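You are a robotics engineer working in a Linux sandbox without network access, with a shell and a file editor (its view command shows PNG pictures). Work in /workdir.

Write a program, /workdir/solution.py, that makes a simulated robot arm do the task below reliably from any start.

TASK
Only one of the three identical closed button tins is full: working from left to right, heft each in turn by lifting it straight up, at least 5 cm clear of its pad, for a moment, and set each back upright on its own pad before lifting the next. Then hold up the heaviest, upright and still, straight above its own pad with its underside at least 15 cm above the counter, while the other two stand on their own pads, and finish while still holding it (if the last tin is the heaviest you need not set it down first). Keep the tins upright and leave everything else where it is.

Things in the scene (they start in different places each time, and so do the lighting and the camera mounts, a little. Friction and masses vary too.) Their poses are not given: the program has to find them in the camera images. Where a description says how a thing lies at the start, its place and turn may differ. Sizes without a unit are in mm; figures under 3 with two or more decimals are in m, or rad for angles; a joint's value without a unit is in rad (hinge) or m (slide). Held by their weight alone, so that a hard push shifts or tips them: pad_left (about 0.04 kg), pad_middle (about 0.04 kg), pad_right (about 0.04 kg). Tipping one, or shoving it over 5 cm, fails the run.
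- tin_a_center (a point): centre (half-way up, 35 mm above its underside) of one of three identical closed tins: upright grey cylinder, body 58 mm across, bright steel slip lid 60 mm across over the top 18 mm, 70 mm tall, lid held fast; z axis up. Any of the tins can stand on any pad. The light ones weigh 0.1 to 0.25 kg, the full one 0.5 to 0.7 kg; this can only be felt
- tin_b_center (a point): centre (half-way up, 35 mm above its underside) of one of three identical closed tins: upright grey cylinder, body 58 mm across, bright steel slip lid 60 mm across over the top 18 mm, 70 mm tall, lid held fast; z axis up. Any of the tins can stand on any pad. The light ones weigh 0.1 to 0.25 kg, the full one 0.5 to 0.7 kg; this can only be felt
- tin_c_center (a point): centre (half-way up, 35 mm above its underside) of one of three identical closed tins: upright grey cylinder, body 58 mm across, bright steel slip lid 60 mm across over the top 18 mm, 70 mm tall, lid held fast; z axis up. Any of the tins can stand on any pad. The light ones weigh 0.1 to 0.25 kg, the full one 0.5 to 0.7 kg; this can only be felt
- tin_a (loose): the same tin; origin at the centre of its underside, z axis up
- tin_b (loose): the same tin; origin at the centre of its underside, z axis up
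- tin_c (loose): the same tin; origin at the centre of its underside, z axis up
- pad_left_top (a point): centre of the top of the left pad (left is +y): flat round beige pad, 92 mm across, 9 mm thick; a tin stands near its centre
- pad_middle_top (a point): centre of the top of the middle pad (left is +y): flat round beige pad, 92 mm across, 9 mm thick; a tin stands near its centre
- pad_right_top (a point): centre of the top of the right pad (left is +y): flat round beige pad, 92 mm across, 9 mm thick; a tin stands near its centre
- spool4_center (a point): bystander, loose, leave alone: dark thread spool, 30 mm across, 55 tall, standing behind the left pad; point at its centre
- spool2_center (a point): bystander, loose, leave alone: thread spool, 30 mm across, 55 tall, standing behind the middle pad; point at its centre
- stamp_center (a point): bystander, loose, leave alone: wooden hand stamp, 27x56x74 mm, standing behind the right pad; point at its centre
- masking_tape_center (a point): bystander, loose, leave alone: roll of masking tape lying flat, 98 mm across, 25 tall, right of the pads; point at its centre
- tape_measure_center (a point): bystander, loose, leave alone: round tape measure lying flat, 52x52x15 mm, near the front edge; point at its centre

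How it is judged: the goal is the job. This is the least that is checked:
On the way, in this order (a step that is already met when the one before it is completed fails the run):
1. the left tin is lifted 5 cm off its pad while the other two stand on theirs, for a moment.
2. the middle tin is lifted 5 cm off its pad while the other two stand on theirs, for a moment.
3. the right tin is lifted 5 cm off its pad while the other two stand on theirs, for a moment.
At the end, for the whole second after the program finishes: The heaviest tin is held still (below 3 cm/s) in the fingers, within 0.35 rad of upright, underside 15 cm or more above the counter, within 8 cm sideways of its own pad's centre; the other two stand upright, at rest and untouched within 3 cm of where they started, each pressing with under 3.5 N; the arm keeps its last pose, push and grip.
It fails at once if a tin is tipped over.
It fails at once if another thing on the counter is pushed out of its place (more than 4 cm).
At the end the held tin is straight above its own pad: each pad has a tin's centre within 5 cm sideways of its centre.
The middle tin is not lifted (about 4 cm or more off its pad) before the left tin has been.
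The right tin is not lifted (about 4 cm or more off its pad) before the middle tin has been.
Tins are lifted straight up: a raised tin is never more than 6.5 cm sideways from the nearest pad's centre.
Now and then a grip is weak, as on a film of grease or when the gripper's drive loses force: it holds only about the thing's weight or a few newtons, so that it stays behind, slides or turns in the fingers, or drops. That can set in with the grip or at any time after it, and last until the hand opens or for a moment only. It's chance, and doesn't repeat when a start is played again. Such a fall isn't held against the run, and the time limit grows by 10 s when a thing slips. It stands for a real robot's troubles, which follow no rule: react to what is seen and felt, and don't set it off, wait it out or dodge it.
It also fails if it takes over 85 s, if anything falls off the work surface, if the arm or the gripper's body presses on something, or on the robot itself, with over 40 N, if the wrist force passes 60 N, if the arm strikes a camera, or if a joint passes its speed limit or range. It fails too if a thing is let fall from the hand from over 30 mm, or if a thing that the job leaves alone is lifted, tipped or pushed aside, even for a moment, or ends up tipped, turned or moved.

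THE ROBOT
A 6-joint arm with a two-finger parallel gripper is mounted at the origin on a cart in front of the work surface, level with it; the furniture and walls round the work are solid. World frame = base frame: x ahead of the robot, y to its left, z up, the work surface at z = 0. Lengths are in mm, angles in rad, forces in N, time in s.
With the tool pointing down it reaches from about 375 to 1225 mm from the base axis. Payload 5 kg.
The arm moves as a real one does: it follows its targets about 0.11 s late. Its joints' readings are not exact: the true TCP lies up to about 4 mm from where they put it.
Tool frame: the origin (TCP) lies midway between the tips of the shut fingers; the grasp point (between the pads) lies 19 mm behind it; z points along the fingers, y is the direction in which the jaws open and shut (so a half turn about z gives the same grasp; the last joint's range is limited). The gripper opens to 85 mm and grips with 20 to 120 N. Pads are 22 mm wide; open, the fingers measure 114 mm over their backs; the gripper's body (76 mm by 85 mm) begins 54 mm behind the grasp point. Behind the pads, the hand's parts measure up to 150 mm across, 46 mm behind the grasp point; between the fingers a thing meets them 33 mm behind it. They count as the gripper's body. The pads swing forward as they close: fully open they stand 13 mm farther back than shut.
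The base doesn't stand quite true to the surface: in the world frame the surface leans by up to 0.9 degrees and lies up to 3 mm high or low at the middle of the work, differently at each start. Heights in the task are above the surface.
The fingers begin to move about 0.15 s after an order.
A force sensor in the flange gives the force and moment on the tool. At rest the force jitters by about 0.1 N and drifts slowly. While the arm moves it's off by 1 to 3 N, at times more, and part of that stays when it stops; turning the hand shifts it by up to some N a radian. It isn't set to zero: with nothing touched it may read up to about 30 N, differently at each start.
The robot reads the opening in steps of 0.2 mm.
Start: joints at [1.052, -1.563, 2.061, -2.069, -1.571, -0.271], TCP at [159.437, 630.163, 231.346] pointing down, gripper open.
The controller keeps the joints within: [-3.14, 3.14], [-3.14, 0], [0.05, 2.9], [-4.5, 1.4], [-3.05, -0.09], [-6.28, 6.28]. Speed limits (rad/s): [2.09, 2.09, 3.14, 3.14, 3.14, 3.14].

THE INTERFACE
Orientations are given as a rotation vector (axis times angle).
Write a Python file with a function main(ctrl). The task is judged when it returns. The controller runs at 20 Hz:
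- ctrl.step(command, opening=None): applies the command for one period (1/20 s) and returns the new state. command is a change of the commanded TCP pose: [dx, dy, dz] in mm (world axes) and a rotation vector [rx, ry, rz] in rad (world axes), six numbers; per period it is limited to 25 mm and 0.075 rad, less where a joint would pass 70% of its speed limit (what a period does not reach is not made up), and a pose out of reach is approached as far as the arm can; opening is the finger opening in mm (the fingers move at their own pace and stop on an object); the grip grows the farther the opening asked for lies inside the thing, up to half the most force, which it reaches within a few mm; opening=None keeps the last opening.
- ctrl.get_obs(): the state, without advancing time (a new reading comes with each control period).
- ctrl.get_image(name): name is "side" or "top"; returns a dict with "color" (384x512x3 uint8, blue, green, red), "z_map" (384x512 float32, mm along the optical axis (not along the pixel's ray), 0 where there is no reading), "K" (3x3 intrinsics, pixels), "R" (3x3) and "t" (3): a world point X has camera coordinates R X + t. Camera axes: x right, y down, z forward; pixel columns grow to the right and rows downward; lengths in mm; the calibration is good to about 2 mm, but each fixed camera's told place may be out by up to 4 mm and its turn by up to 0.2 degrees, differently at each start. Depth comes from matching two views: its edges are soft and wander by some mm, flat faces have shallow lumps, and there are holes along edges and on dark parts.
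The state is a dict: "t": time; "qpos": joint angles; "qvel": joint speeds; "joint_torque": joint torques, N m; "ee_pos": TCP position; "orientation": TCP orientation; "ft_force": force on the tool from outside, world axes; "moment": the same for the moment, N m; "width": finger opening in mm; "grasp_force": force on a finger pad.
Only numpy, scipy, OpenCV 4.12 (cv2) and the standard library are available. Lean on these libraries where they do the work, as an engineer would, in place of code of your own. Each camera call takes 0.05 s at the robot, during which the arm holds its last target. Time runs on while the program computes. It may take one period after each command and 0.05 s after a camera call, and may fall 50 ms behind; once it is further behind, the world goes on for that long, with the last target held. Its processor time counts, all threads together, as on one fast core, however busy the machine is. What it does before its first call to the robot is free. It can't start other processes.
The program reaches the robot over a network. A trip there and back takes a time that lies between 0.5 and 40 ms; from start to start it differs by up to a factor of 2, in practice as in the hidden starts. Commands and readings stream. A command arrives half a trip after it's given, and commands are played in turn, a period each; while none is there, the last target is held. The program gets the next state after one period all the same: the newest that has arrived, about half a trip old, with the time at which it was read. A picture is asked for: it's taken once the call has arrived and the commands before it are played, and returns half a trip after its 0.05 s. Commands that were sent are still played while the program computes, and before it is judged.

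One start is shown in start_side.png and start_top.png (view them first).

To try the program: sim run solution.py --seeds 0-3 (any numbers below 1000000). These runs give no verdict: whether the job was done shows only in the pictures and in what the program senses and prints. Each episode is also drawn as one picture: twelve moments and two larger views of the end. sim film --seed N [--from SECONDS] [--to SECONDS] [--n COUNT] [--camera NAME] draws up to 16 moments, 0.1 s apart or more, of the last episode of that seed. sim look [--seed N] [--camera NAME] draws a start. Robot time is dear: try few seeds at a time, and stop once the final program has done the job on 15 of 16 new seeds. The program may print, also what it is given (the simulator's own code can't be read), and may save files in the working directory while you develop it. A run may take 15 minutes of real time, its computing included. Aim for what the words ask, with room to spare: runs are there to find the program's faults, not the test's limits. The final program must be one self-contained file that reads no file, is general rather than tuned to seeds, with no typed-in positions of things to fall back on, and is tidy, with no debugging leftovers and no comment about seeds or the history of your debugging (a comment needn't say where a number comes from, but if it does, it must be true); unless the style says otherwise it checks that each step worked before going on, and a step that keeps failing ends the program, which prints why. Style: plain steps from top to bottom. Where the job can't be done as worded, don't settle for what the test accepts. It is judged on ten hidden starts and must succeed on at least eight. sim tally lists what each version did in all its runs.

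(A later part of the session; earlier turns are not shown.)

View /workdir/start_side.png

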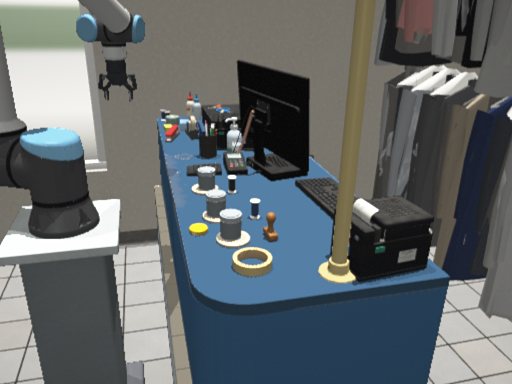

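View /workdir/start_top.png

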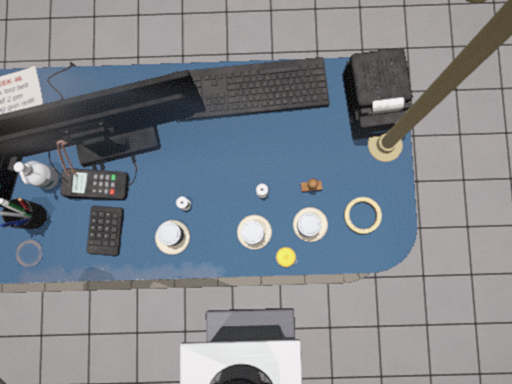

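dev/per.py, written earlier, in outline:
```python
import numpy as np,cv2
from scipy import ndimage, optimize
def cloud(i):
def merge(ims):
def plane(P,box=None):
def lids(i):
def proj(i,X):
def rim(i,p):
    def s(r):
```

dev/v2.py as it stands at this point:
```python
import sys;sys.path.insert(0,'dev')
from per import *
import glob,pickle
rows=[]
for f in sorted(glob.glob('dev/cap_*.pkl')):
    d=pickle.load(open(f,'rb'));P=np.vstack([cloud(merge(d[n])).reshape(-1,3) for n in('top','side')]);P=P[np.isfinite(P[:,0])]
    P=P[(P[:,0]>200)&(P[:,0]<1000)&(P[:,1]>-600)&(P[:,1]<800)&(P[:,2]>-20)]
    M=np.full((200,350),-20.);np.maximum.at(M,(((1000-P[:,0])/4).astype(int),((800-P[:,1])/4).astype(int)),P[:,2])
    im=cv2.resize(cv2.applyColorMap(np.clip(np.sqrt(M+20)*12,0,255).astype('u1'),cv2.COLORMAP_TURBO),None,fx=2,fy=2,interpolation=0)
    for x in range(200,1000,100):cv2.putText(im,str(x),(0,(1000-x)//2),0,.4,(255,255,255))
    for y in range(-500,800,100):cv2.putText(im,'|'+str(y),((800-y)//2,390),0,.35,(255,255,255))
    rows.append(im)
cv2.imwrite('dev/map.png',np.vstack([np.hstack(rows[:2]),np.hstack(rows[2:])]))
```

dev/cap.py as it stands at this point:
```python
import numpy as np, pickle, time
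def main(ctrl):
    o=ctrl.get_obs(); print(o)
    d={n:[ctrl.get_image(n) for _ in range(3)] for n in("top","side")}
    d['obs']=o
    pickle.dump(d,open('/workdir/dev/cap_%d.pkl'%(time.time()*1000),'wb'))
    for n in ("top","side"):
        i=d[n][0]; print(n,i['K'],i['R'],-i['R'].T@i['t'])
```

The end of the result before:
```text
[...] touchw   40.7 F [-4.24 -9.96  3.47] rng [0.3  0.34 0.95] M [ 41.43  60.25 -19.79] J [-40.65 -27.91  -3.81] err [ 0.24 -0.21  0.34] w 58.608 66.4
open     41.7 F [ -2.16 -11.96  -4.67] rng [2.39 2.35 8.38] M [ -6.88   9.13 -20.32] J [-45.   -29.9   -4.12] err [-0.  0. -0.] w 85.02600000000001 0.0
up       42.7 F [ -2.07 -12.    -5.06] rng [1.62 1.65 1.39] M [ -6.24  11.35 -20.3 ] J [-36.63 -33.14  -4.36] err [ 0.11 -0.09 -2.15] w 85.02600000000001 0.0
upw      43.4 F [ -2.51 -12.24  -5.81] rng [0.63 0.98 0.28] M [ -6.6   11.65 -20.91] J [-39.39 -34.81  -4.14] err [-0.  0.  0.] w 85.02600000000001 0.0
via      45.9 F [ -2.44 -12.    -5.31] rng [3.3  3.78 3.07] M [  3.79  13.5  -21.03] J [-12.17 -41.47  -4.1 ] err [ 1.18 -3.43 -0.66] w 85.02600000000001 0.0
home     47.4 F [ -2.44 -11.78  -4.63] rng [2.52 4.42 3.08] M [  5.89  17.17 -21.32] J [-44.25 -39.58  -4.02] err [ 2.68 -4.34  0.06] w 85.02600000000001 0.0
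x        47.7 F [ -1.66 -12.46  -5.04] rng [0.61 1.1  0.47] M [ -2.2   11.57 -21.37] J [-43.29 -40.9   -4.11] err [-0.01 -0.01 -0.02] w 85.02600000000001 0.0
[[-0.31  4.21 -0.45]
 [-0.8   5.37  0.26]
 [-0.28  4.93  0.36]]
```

```bash
cd /workdir; cat > dev/b.py <<'E'
import sys;sys.path.insert(0,'dev')
from per import *
import glob,pickle,itertools
np.set_printoptions(precision=2,suppress=True,linewidth=200)
D=[pickle.load(open(f,'rb')) for f in sorted(glob.glob('dev/exp_*.pkl'))]
def show(d,a,b):
    print()
    for o in d['log']:
        if a<o['t']<b:print('%-7s %.2f'%(o['tag'],o['t']),o['ft_force'],o['moment']*100,'z %.2f %.2f w %.1f g %.1f'%(o['ee_pos'][2],o['cmd'][2],o['width'],o['grasp_force']))
show(D[0],23.4,25.6);show(D[2],33.7,36.2);show(D[2],6,7.2)
rows=[]
for d in D:
    r=[]
    for k,(tag,o,i) in enumerate(d['ims']):
        if tag in('hover','lifted') :
            u,v=proj(i,d['T'][k//4]+[0,0,20]).astype(int);s=(slice(v-45,v+45),slice(u-25,u+25));P=cloud(i)
            dist=np.hypot(*(P[...,:2]-i['R'].T[:2]@-i['t']).transpose(2,0,1))-np.hypot(*(d['T'][k//4][:2]-i['R'].T[:2]@-i['t']))
            h=cv2.applyColorMap(np.clip(np.nan_to_num(dist+80)*1.6,0,255).astype('u1'),cv2.COLORMAP_TURBO);h[i['z_map']==0]=0
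            r.append(cv2.resize(np.vstack([i['color'][s],h[s]]),None,fx=5,fy=3.5,interpolation=0))
    rows.append(np.hstack(r))
cv2.imwrite('dev/held.png',np.vstack(rows[:2]))
E
python3 dev/b.py
```

View /workdir/dev/held.png

```text

liftw   23.43 [ -1.89  -5.42 -19.32] [31.01  1.51 -3.89] z 114.78 114.89 w 58.4 g 64.3
liftw   23.48 [ -2.04  -5.4  -19.15] [31.35  2.37 -3.85] z 114.78 114.89 w 58.4 g 64.3
liftw   23.53 [ -1.79  -5.44 -19.19] [30.69  1.74 -4.25] z 114.78 114.89 w 58.4 g 64.3
liftw   23.58 [ -1.91  -5.58 -19.19] [30.33  1.09 -4.14] z 114.78 114.89 w 58.4 g 64.3
liftw   23.63 [ -2.07  -5.52 -19.1 ] [31.07  1.49 -3.99] z 114.78 114.89 w 58.4 g 64.3
liftw   23.68 [ -1.89  -5.36 -19.11] [30.99  1.74 -3.96] z 114.78 114.89 w 58.4 g 64.3
liftw   23.73 [ -1.86  -5.27 -19.19] [30.6  2.2 -4.1] z 114.78 114.89 w 58.4 g 64.3
liftw   23.78 [ -2.01  -5.47 -19.1 ] [30.69  1.01 -4.4 ] z 114.77 114.89 w 58.4 g 64.3
liftw   23.83 [ -1.89  -5.41 -19.13] [31.23  1.5  -4.45] z 114.78 114.89 w 58.4 g 64.3
liftw   23.88 [ -1.89  -5.44 -19.03] [30.24  1.56 -4.47] z 114.78 114.89 w 58.4 g 64.3
liftw   23.93 [ -2.07  -5.49 -19.14] [31.08  1.53 -4.01] z 114.78 114.89 w 58.4 g 64.3
liftw   23.98 [ -2.17  -5.5  -19.08] [30.31  1.71 -3.97] z 114.78 114.89 w 58.4 g 64.3
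liftw   24.03 [ -2.04  -5.26 -19.1 ] [30.42  1.36 -3.93] z 114.78 114.89 w 58.4 g 64.3
liftw   24.08 [ -1.92  -5.4  -18.95] [30.41  1.48 -4.43] z 114.78 114.89 w 58.4 g 64.3
liftw   24.13 [ -2.1   -5.38 -18.74] [31.08  2.98 -3.76] z 114.78 114.89 w 59.1 g 34.3
lower   24.23 [ -2.    -5.38 -19.31] [31.46  5.89 -3.41] z 114.79 114.61 w 58.4 g 52.4
lower   24.28 [ -2.01  -5.65 -19.02] [31.53  2.32 -4.07] z 114.65 113.75 w 58.2 g 66.8
lower   24.33 [ -1.96  -5.65 -18.59] [30.37  2.26 -3.59] z 114.26 112.34 w 58.2 g 66.8
lower   24.38 [ -1.93  -5.62 -18.73] [30.86  1.77 -3.48] z 113.41 110.41 w 58.2 g 66.8
lower   24.43 [ -1.74  -5.46 -18.72] [29.93  1.67 -4.11] z 112.04 107.97 w 58.2 g 66.8
lower   24.48 [ -1.84  -5.34 -18.34] [30.45  1.51 -3.81] z 110.16 105.08 w 58.2 g 66.8
lower   24.53 [ -1.94  -5.86 -18.  ] [30.31  1.56 -4.24] z 107.78 101.79 w 58.2 g 66.8
lower   24.58 [ -1.59  -5.8  -18.74] [29.59  1.21 -3.53] z 104.95 98.14 w 58.2 g 66.8
lower   24.63 [ -1.69  -5.77 -18.84] [29.91  1.64 -3.76] z 101.72 94.21 w 58.2 g 66.8
lower   24.68 [ -1.45  -5.49 -19.42] [30.55  1.25 -2.73] z 98.13 90.06 w 58.2 g 66.8
lower   24.73 [ -1.87  -6.11 -19.65] [30.5   0.94 -3.87] z 94.25 85.77 w 58.2 g 66.8
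lower   24.78 [ -1.5   -5.29 -18.88] [30.02  0.95 -3.83] z 90.15 81.39 w 58.2 g 66.8
lower   24.83 [ -1.75  -4.65 -18.88] [29.41  1.45 -3.44] z 85.91 77.02 w 58.2 g 66.8
lower   24.88 [ -1.7   -4.72 -18.79] [30.14  1.99 -3.47] z 81.58 72.72 w 58.2 g 66.8
lower   24.93 [ -2.03  -4.93 -19.26] [30.28  0.85 -4.55] z 77.25 68.57 w 58.2 g 66.8
lower   24.98 [ -1.8   -4.72 -19.06] [29.97  1.39 -3.84] z 72.98 64.64 w 58.2 g 66.8
lower   25.03 [ -2.    -4.82 -19.84] [30.97  2.36 -3.44] z 68.86 61.00 w 58.2 g 66.8
lower   25.08 [ -1.96  -5.37 -19.52] [30.42  1.45 -3.55] z 64.95 57.71 w 58.2 g 66.8
lower   25.13 [ -1.42  -5.35 -19.27] [30.25  2.67 -3.61] z 61.32 54.82 w 58.2 g 66.8
lower   25.18 [ -1.18  -4.97 -19.91] [30.61  1.99 -3.78] z 58.04 52.38 w 58.2 g 66.8
lower   25.23 [ -1.25  -5.41 -19.2 ] [30.35  2.27 -3.53] z 55.15 50.44 w 58.2 g 66.8
lower   25.28 [ -1.94  -5.31 -19.84] [30.65  1.99 -3.43] z 52.70 49.04 w 58.2 g 66.8
lower   25.33 [-5.67 -8.11  1.31] [-7.25 78.81 -1.25] z 50.75 48.18 w 58.2 g 69.9
lower   25.38 [-5.94 -5.36 17.51] [128.03 121.22  -1.65] z 50.38 47.89 w 58.2 g 70.4
lowerw  25.43 [-6.66 -4.45 23.47] [144.83 143.4   -1.55] z 50.31 47.89 w 58.2 g 71.0
lowerw  25.48 [-7.14 -4.49 24.77] [149.82 147.52  -2.25] z 50.30 47.89 w 58.2 g 71.1
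lowerw  25.53 [-6.87 -4.65 24.97] [149.65 147.29  -2.07] z 50.30 47.89 w 58.2 g 71.1
lowerw  25.58 [-6.88 -4.47 24.87] [152.07 151.82  -2.28] z 50.30 47.89 w 58.2 g 71.1

close   33.73 [ -2.51 -12.24  -4.65] [ -6.39   9.21 -20.01] z 39.75 39.75 w 85.0 g 0.0
close   33.78 [ -2.36 -12.29  -4.71] [ -6.98  10.41 -20.6 ] z 39.75 39.75 w 85.0 g 0.0
close   33.83 [ -2.41 -12.19  -4.8 ] [ -6.67   9.56 -21.11] z 39.75 39.75 w 84.1 g 0.0
close   33.88 [ -2.72 -12.37  -4.91] [ -7.02   9.69 -19.97] z 39.75 39.75 w 82.6 g 0.0
close   33.93 [ -2.47 -12.21  -4.56] [ -6.67   9.22 -20.66] z 39.75 39.75 w 81.0 g 0.0
close   33.98 [ -2.55 -12.14  -4.68] [ -7.14   9.75 -20.41] z 39.75 39.75 w 79.5 g 0.0
close   34.03 [ -2.23 -12.18  -4.93] [ -6.93   9.36 -20.45] z 39.75 39.75 w 78.1 g 0.0
close   34.08 [ -2.56 -12.24  -4.84] [ -6.25   9.49 -21.07] z 39.75 39.75 w 76.6 g 0.0
close   34.13 [ -2.47 -12.28  -4.65] [ -6.52  10.02 -20.59] z 39.75 39.75 w 75.0 g 0.0
close   34.18 [ -2.22 -12.23  -4.63] [ -6.35   9.73 -20.72] z 39.75 39.75 w 73.5 g 0.0
close   34.23 [ -2.51 -12.3   -4.73] [ -7.16   9.49 -20.62] z 39.75 39.75 w 72.2 g 0.0
close   34.28 [ -2.46 -12.23  -4.77] [ -7.03   9.25 -20.48] z 39.75 39.75 w 70.6 g 0.0
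close   34.33 [ -2.69 -13.18  -4.1 ] [-30.49  12.46 -21.23] z 39.79 39.75 w 69.0 g 0.4
close   34.38 [ -2.53 -12.45  -4.76] [ -7.06   9.53 -20.65] z 39.84 39.75 w 67.5 g 0.0
close   34.43 [ -2.28 -12.37  -4.75] [ -7.02   9.47 -21.14] z 39.85 39.75 w 66.2 g 0.0
close   34.48 [ -2.19 -12.47  -4.68] [ -7.41   9.46 -20.26] z 39.85 39.75 w 64.6 g 0.0
close   34.53 [ -2.18 -12.15  -4.74] [ -7.43   9.44 -20.67] z 39.85 39.75 w 63.0 g 0.0
close   34.58 [ -2.32 -12.27  -4.34] [ -7.15   9.67 -20.88] z 39.85 39.75 w 61.5 g 0.0
close   34.63 [ -2.39 -12.09  -4.15] [ -6.76   9.29 -20.82] z 39.85 39.75 w 60.2 g 0.0
close   34.68 [ -3.95 -10.89   1.47] [ 32.31  52.87 -20.38] z 40.04 39.75 w 59.1 g 34.3
close   34.73 [ -3.77 -11.07   3.31] [ 30.48  53.81 -21.25] z 40.17 39.75 w 58.6 g 62.2
close   34.78 [ -3.54 -11.21   3.26] [ 28.93  46.57 -21.35] z 40.17 39.75 w 58.6 g 62.2
close   34.83 [ -3.55 -11.33   3.33] [ 27.77  46.51 -21.8 ] z 40.17 39.75 w 58.6 g 62.2
closew  34.88 [ -3.64 -11.12   3.55] [ 27.52  45.91 -21.3 ] z 40.17 39.75 w 58.6 g 62.2
closew  34.93 [ -1.61 -14.1   -3.59] [-56.98  -9.63 -20.82] z 40.17 39.75 w 58.6 g 63.9
closew  34.98 [ -1.91 -12.3   -0.24] [-11.28   0.01 -23.08] z 40.11 39.75 w 58.6 g 64.0
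closew  35.03 [ -2.27 -12.19   0.32] [ -7.59   5.89 -23.08] z 40.10 39.75 w 58.6 g 64.0
closew  35.08 [ -1.41 -13.01  -3.31] [-30.66 -14.68 -20.57] z 40.05 39.75 w 58.8 g 46.8
closew  35.13 [ -1.34 -12.9   -2.98] [-31.75 -19.27 -20.84] z 40.01 39.75 w 59.1 g 41.3
closew  35.18 [ -1.45 -12.92  -2.73] [-28.72 -15.98 -21.06] z 40.00 39.75 w 59.1 g 40.5
closew  35.23 [ -1.26 -12.71  -2.6 ] [-28.31 -16.55 -21.47] z 40.00 39.75 w 59.1 g 40.3
closew  35.28 [ -1.38 -12.82  -2.45] [-28.26 -15.45 -20.85] z 39.99 39.75 w 59.1 g 40.3
closew  35.33 [ -1.46 -12.93  -2.42] [-27.71 -15.81 -20.61] z 39.99 39.75 w 59.1 g 40.3
closew  35.38 [ -1.5  -12.83  -2.46] [-26.95 -15.17 -21.  ] z 39.99 39.75 w 59.1 g 40.3
closew  35.43 [ -1.5  -12.78  -2.38] [-28.58 -16.   -21.8 ] z 39.99 39.75 w 59.1 g 40.3
closew  35.48 [ -1.38 -12.76  -2.47] [-27.71 -15.45 -21.  ] z 39.99 39.75 w 59.1 g 40.3
closew  35.53 [ -1.38 -13.01  -2.56] [-27.64 -15.97 -20.89] z 39.99 39.75 w 59.1 g 40.3
lift    35.63 [ -1.91 -12.38  -0.57] [-11.79   1.69 -20.57] z 40.10 40.05 w 58.6 g 63.0
lift    35.68 [ -1.39 -12.93  -5.29] [-31.55 -14.64 -19.85] z 40.17 40.94 w 58.6 g 64.1
lift    35.73 [ -2.48 -12.17 -11.6 ] [ -6.04  11.25 -20.08] z 40.31 42.41 w 58.6 g 65.4
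lift    35.78 [ -2.47 -12.32 -11.34] [ -4.33  13.77 -20.75] z 40.92 44.44 w 58.6 g 65.4
lift    35.83 [ -2.29 -11.28 -12.14] [ -7.54  12.49 -19.06] z 42.25 46.98 w 58.6 g 65.4
lift    35.88 [ -2.14 -12.14 -12.15] [ -7.56  11.51 -20.7 ] z 44.19 50.00 w 58.6 g 65.4
lift    35.93 [ -2.07 -12.02 -11.43] [ -7.71  11.84 -19.56] z 46.66 53.44 w 58.6 g 65.4
lift    35.98 [ -2.54 -11.92 -11.2 ] [ -7.84  11.46 -19.73] z 49.61 57.25 w 58.6 g 65.4
lift    36.03 [ -2.61 -11.8  -12.11] [ -6.61  11.9  -20.5 ] z 52.99 61.35 w 58.6 g 65.4
lift    36.08 [ -2.64 -11.9  -12.49] [ -7.23  13.84 -19.86] z 56.73 65.69 w 58.6 g 65.4
lift    36.13 [ -2.   -12.13 -11.92] [ -7.1   12.09 -20.7 ] z 60.77 70.18 w 58.6 g 65.4
lift    36.18 [ -2.69 -12.15 -11.33] [ -7.05  11.84 -20.88] z 65.05 74.75 w 58.6 g 65.4

close   6.02 [ -2.07 -11.61  -4.79] [ -6.81   9.23 -20.37] z 38.29 38.29 w 85.5 g 0.0
close   6.07 [ -2.18 -11.65  -4.79] [ -6.37   9.23 -19.82] z 38.29 38.29 w 85.5 g 0.0
close   6.12 [ -2.17 -11.66  -4.65] [ -6.25   9.35 -20.03] z 38.29 38.29 w 84.1 g 0.0
close   6.17 [ -2.27 -11.85  -4.75] [ -5.76   9.51 -20.15] z 38.29 38.29 w 82.6 g 0.0
close   6.22 [ -2.24 -11.63  -4.72] [ -6.19   9.65 -19.84] z 38.29 38.29 w 81.0 g 0.0
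close   6.27 [ -2.37 -11.58  -4.77] [ -5.95   8.54 -20.25] z 38.29 38.29 w 79.5 g 0.0
close   6.32 [ -2.35 -11.75  -4.87] [ -5.95   9.24 -19.96] z 38.29 38.29 w 78.1 g 0.0
close   6.37 [ -2.38 -11.82  -4.86] [ -6.3    9.24 -19.68] z 38.29 38.29 w 76.6 g 0.0
close   6.42 [ -2.32 -11.72  -4.76] [ -6.57  10.22 -19.57] z 38.29 38.29 w 75.0 g 0.0
close   6.47 [ -2.33 -11.51  -4.79] [ -6.75   9.02 -19.55] z 38.29 38.29 w 73.5 g 0.0
close   6.52 [ -2.43 -11.72  -4.72] [ -5.57   9.47 -19.72] z 38.29 38.29 w 72.2 g 0.0
close   6.57 [ -2.18 -11.52  -4.79] [ -5.57   9.27 -19.56] z 38.29 38.29 w 70.6 g 0.0
close   6.62 [ -2.27 -12.16  -4.3 ] [-20.48   6.24 -20.19] z 38.29 38.29 w 69.0 g 0.2
close   6.67 [ -2.19 -11.64  -4.41] [ -5.71   7.97 -18.8 ] z 38.30 38.29 w 67.5 g 0.0
close   6.72 [ -2.26 -11.71  -4.7 ] [ -5.99   8.96 -19.43] z 38.30 38.29 w 66.2 g 0.0
close   6.77 [ -2.17 -11.75  -4.53] [ -6.32   8.48 -19.55] z 38.30 38.29 w 64.6 g 0.0
close   6.82 [ -2.13 -11.54  -4.8 ] [ -6.07   9.8  -19.79] z 38.30 38.29 w 63.0 g 0.0
close   6.87 [ -2.09 -11.47  -4.73] [ -6.11   9.7  -19.09] z 38.31 38.29 w 61.5 g 0.0
close   6.92 [ -2.24 -11.3   -4.65] [ -1.23   9.76 -19.48] z 38.31 38.29 w 60.2 g 0.1
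close   6.97 [ -2.53 -11.63  -0.6 ] [ -3.11  28.12 -19.24] z 38.51 38.29 w 59.1 g 35.0
close   7.02 [ -2.63 -11.82   1.92] [ -4.68  33.9  -20.  ] z 38.63 38.29 w 58.6 g 62.8
close   7.07 [ -2.48 -11.65   1.75] [ -0.04  29.03 -20.66] z 38.63 38.29 w 58.6 g 62.8
close   7.12 [ -2.68 -11.74   1.86] [ -1.1   28.34 -19.35] z 38.63 38.29 w 58.6 g 62.8
closew  7.17 [ -2.46 -11.86   1.78] [ -0.62  27.56 -20.19] z 38.63 38.29 w 58.6 g 62.8
```

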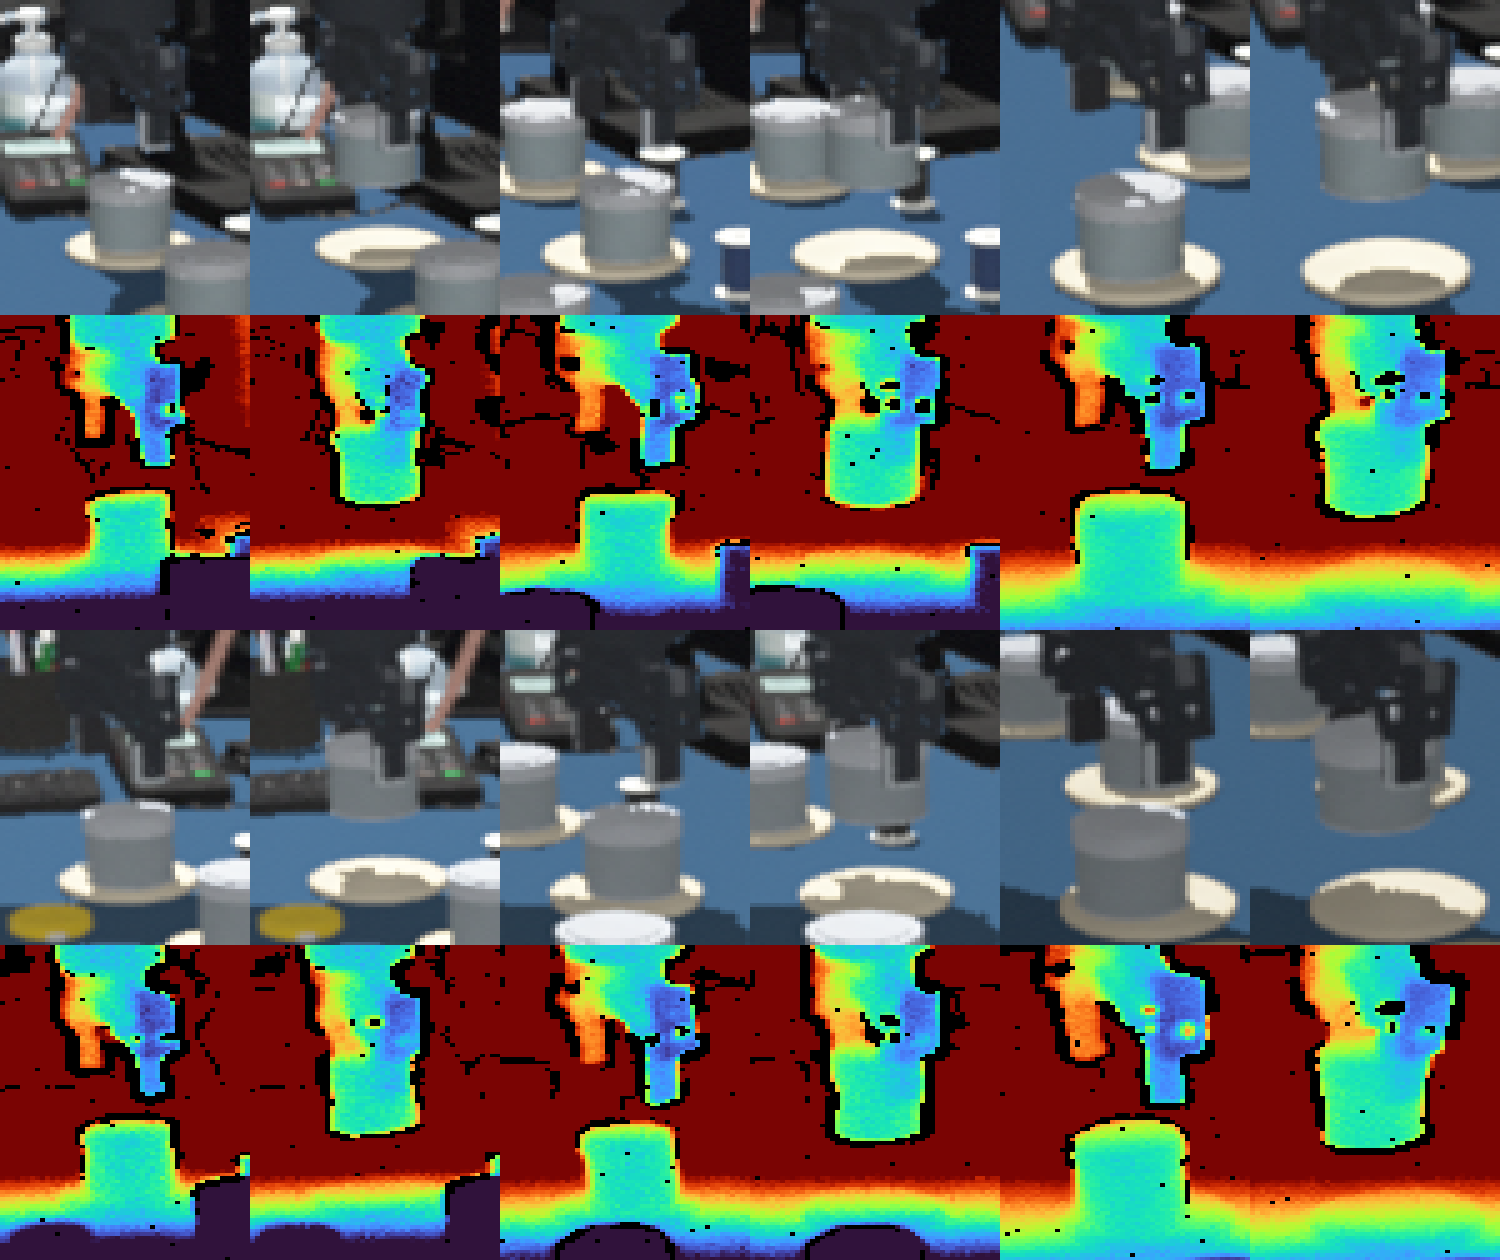

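```bash
cd /workdir; sed -i '/print/d;/for n in ("top"/d' dev/cap.py; sed -i 's/^def main(ctrl):/def main(ctrl):\n    o=ctrl.get_obs()/' dev/cap.py; sim run dev/cap.py --seeds 4-19 | tail -1
cat > dev/c.py <<'E'
import sys;sys.path.insert(0,'dev')
from per import *
import glob,pickle
np.set_printoptions(precision=1,suppress=True,linewidth=200)
for f in sorted(glob.glob('dev/exp_*.pkl')):
  d=pickle.load(open(f,'rb'))
  for k,(tag,o,i) in enumerate(d['ims']):
    T=d['T'][k//4];s0=sidefit(d['s'],T)[0]
    if tag=='hover':print('hover',sidefit(i,T)[0]-s0,end=' ')
    if tag!='lifted':continue
    P=cloud(i).reshape(-1,3);cam=-i['R'].T@i['t'];u=(cam-s0)[:2];u/=np.linalg.norm(u)
    q=P[(np.hypot(*(P[:,:2]-s0[:2]).T)<45)&(P[:,2]>s0[2]-50)&(P[:,2]<s0[2]+30)]
    a=(q[:,:2]-s0[:2])@u;b=(q[:,:2]-s0[:2])@[-u[1],u[0]]
    k2=(a>12)&(abs(b)<20);z=np.sort(q[k2,2])
    w=q[(q[:,2]>z[3]+5)];r=optimize.least_squares(lambda c:np.hypot(*(w[:,:2]-c).T)-29.3,s0[:2],loss='soft_l1',f_scale=1.5)
    print('lifted n',k2.sum(),'low',z[[0,3,7,14]]-s0[2],'xy',r.x-s0[:2])
for f in sorted(glob.glob('dev/cap_*.pkl')):
    d=pickle.load(open(f,'rb'));t=merge(d['top']);s=merge(d['side']);P=cloud(t).reshape(-1,3)
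    o=sorted([x for x in lids(t)[0] if x[1]<70 and x[3]<8 and x[0][0]>300],key=lambda x:-x[0][1])
    for x in o:
        p=x[0];dd=np.hypot(*(P[:,:2]-p[:2]).T);r=rim(t,p)
        print(p.round().astype(int),'D%.0f'%x[1],'tall%4.0f'%np.sort(dd[P[:,2]>130])[10],'low%4.0f'%np.sort(dd[(P[:,2]>45)&(dd>48)])[5],sidefit(s,p)[0]-r,end=' | ')
    print()
E
python3 dev/c.py
```

```text
16 run
hover [-0.5  0.7 -2.2] lifted n 78 low [2.3 4.2 6.  9. ] xy [1.  3.2]
hover [-0.1 -0.5 -1.4] lifted n 103 low [1.4 3.6 4.  8. ] xy [-2.2  3.3]
hover [-1.   0.6 -0.2] lifted n 147 low [-3.5 -0.8  0.2  5.3] xy [-0.1  4.3]
hover [ 1.1 -1.7  2.4] lifted n 86 low [ 2.8  4.2  7.4 10.6] xy [-2.   1.2]
hover [ 2.2 -0.   0.1] lifted n 105 low [0.7 4.2 4.8 7.3] xy [0.9 3.2]
hover [ 0.5 -0.5  0.3] lifted n 169 low [-3.5 -1.7  0.7  3.1] xy [-1.1  4.1]
hover [ 2.1 -0.7 -0.3] lifted n 66 low [ 5.1  6.9  9.3 12.5] xy [0.5 4.9]
hover [-0.2 -2.   1. ] lifted n 99 low [-0.4  2.9  5.1  7.8] xy [-3.   4.5]
hover [0.5 0.7 0. ] lifted n 148 low [-3.4  0.   3.1  5.5] xy [-0.8  4. ]
[495 102  84] D58 tall 228 low  78 [-5.4  3.  -4.6] | [534 -58  81] D57 tall 244 low 100 [-6.5  0.5 -2.3] | [ 474 -255   80] D56 tall 197 low 117 [-4.7  0.5 -0.9] | 
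[380 242  73] D58 tall 209 low  84 [ 3.6  2.1 -5.2] | [468  38  75] D55 tall 260 low 104 [ 0.1  1.6 -5.6] | [ 491 -214   75] D55 tall 191 low 104 [ 1.7  2.9 -3.4] | 
[605 188  84] D57 tall 102 low  94 [-5.5  1.1 -2.2] | [610  -5  82] D55 tall 148 low  90 [-3.1  1.7 -1.4] | [ 505 -196   80] D56 tall 202 low 117 [-2.8 -0.1 -0.8] | 
[496 262  77] D57 tall 168 low  92 [ 4.6 -5.  -5.5] | [492   3  77] D56 tall 256 low 121 [ 5.3 -3.4 -0.8] | [ 527 -253   76] D58 tall 150 low 110 [ 4.3 -7.1 -0.5] | 
[562 155  76] D57 tall 148 low 100 [-3.4  2.2  6.9] | [497 -96  73] D56 tall 285 low  94 [-4.4  0.9  6.9] | [ 493 -256   71] D55 tall 179 low 104 [-1.7 -0.1  6.4] | 
[480 237  80] D58 tall 190 low  99 [ 1.5  2.3 -1.2] | [497  22  80] D56 tall 247 low 107 [ 1.7  2.4 -0.8] | [ 555 -234   80] D56 tall 142 low 117 [ 0.1  2.7 -1. ] | 
[441 162  79] D58 tall 259 low  86 [ 1.5 -0.9  0.1] | [513 -49  79] D58 tall 259 low  88 [ 0.8 -2.8  0.8] | [ 599 -229   79] D57 tall 109 low 108 [ 2.1 -1.7  1.3] | 
[402 226  80] D57 tall 265 low  86 [-3.9 -1.   0.2] | [534  85  80] D57 tall 188 low 102 [-3.4  0.6 -0.9] | [ 468 -139   77] D56 tall 266 low 117 [-5.6  1.4  0.3] | 
[387 227  81] D56 tall 282 low  85 [-1.7  2.3  4.1] | [473  29  78] D56 tall 268 low 114 [-4.5  2.8  4.6] | [536 -96  77] D56 tall 265 low 115 [-1.7  1.1  4.8] | 
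[513 156  79] D56 tall 197 low  87 [ 2.8 -5.4 -3.4] | [455 -27  79] D57 tall 300 low 104 [ 1.5 -5.8 -2.1] | [ 492 -164   80] D56 tall 231 low  98 [ 1.7 -4.7 -2.5] | 
[608 100  75] D54 tall 123 low  99 [-8.3  2.  -0.5] | [577 -67  77] D57 tall 222 low  96 [-8.5  2.7 -4.3] | [ 530 -204   79] D55 tall 178 low 117 [-8.2  1.9 -3.5] | 
[627 126  72] D57 tall  85 low  78 [ 5.1 -0.7  4.4] | [540 -36  73] D55 tall 222 low  98 [ 3.8 -0.7  4.5] | [ 500 -288   73] D57 tall 147 low 101 [4.5 0.8 8.5] | 
[583 137  77] D57 tall 131 low  83 [-0.6 -5.7 -4.4] | [502 -71  78] D57 tall 277 low  91 [-2.3 -6.1 -3.2] | [ 415 -240   77] D56 tall 244 low 116 [-1.6 -8.2 -0.9] | 
[579 151  78] D55 tall 130 low  92 [-6.   2.5 -1.8] | [493 -27  80] D57 tall 264 low 108 [-4.7 -0.4 -5.6] | [ 576 -175   81] D56 tall 155 low  95 [-3.7  0.6 -2.5] | 
[589 175  81] D59 tall 121 low 103 [-2.7  1.9 -3.3] | [507 -31  82] D55 tall 257 low  92 [-4.4  1.2 -2.3] | [ 572 -220   80] D56 tall 141 low 105 [-3.9  1.  -2. ] | 
[574 181  78] D56 tall 132 low  90 [ 2.7 -0.4 -5.8] | [494 -79  75] D53 tall 285 low 110 [-0.5  0.  -4.3] | [ 437 -202   74] D54 tall 257 low 102 [-1.3  1.9 -2.7] | 
[536 213  81] D58 tall 147 low  97 [-1.4 -7.6 -4.2] | [477  80  81] D55 tall 242 low 115 [-0.1 -6.4 -4.6] | [ 539 -174   76] D56 tall 192 low 101 [ 0.5 -3.9 -1.7] | 
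[539 186  80] D57 tall 163 low  90 [ 1.8  0.7 -0.9] | [541  15  80] D57 tall 203 low 105 [ 0.3  0.1 -1.2] | [ 478 -134   82] D55 tall 256 low 108 [ 0.9  0.9 -3.3] | 
[533 216  80] D56 tall 150 low  74 [-4.5 -2.2  4. ] | [546 -24  77] D56 tall 212 low 102 [-3.6 -3.3  7.5] | [ 411 -252   74] D55 tall 244 low 123 [-2.  -3.6  7.9] | 
[597 173  82] D56 tall 111 low  84 [-1.2 -3.  -2.6] | [488 -36  79] D57 tall 270 low 108 [-1.  -2.  -2.8] | [ 394 -200   76] D55 tall 282 low 110 [-2.2 -2.6 -2.4] |
```

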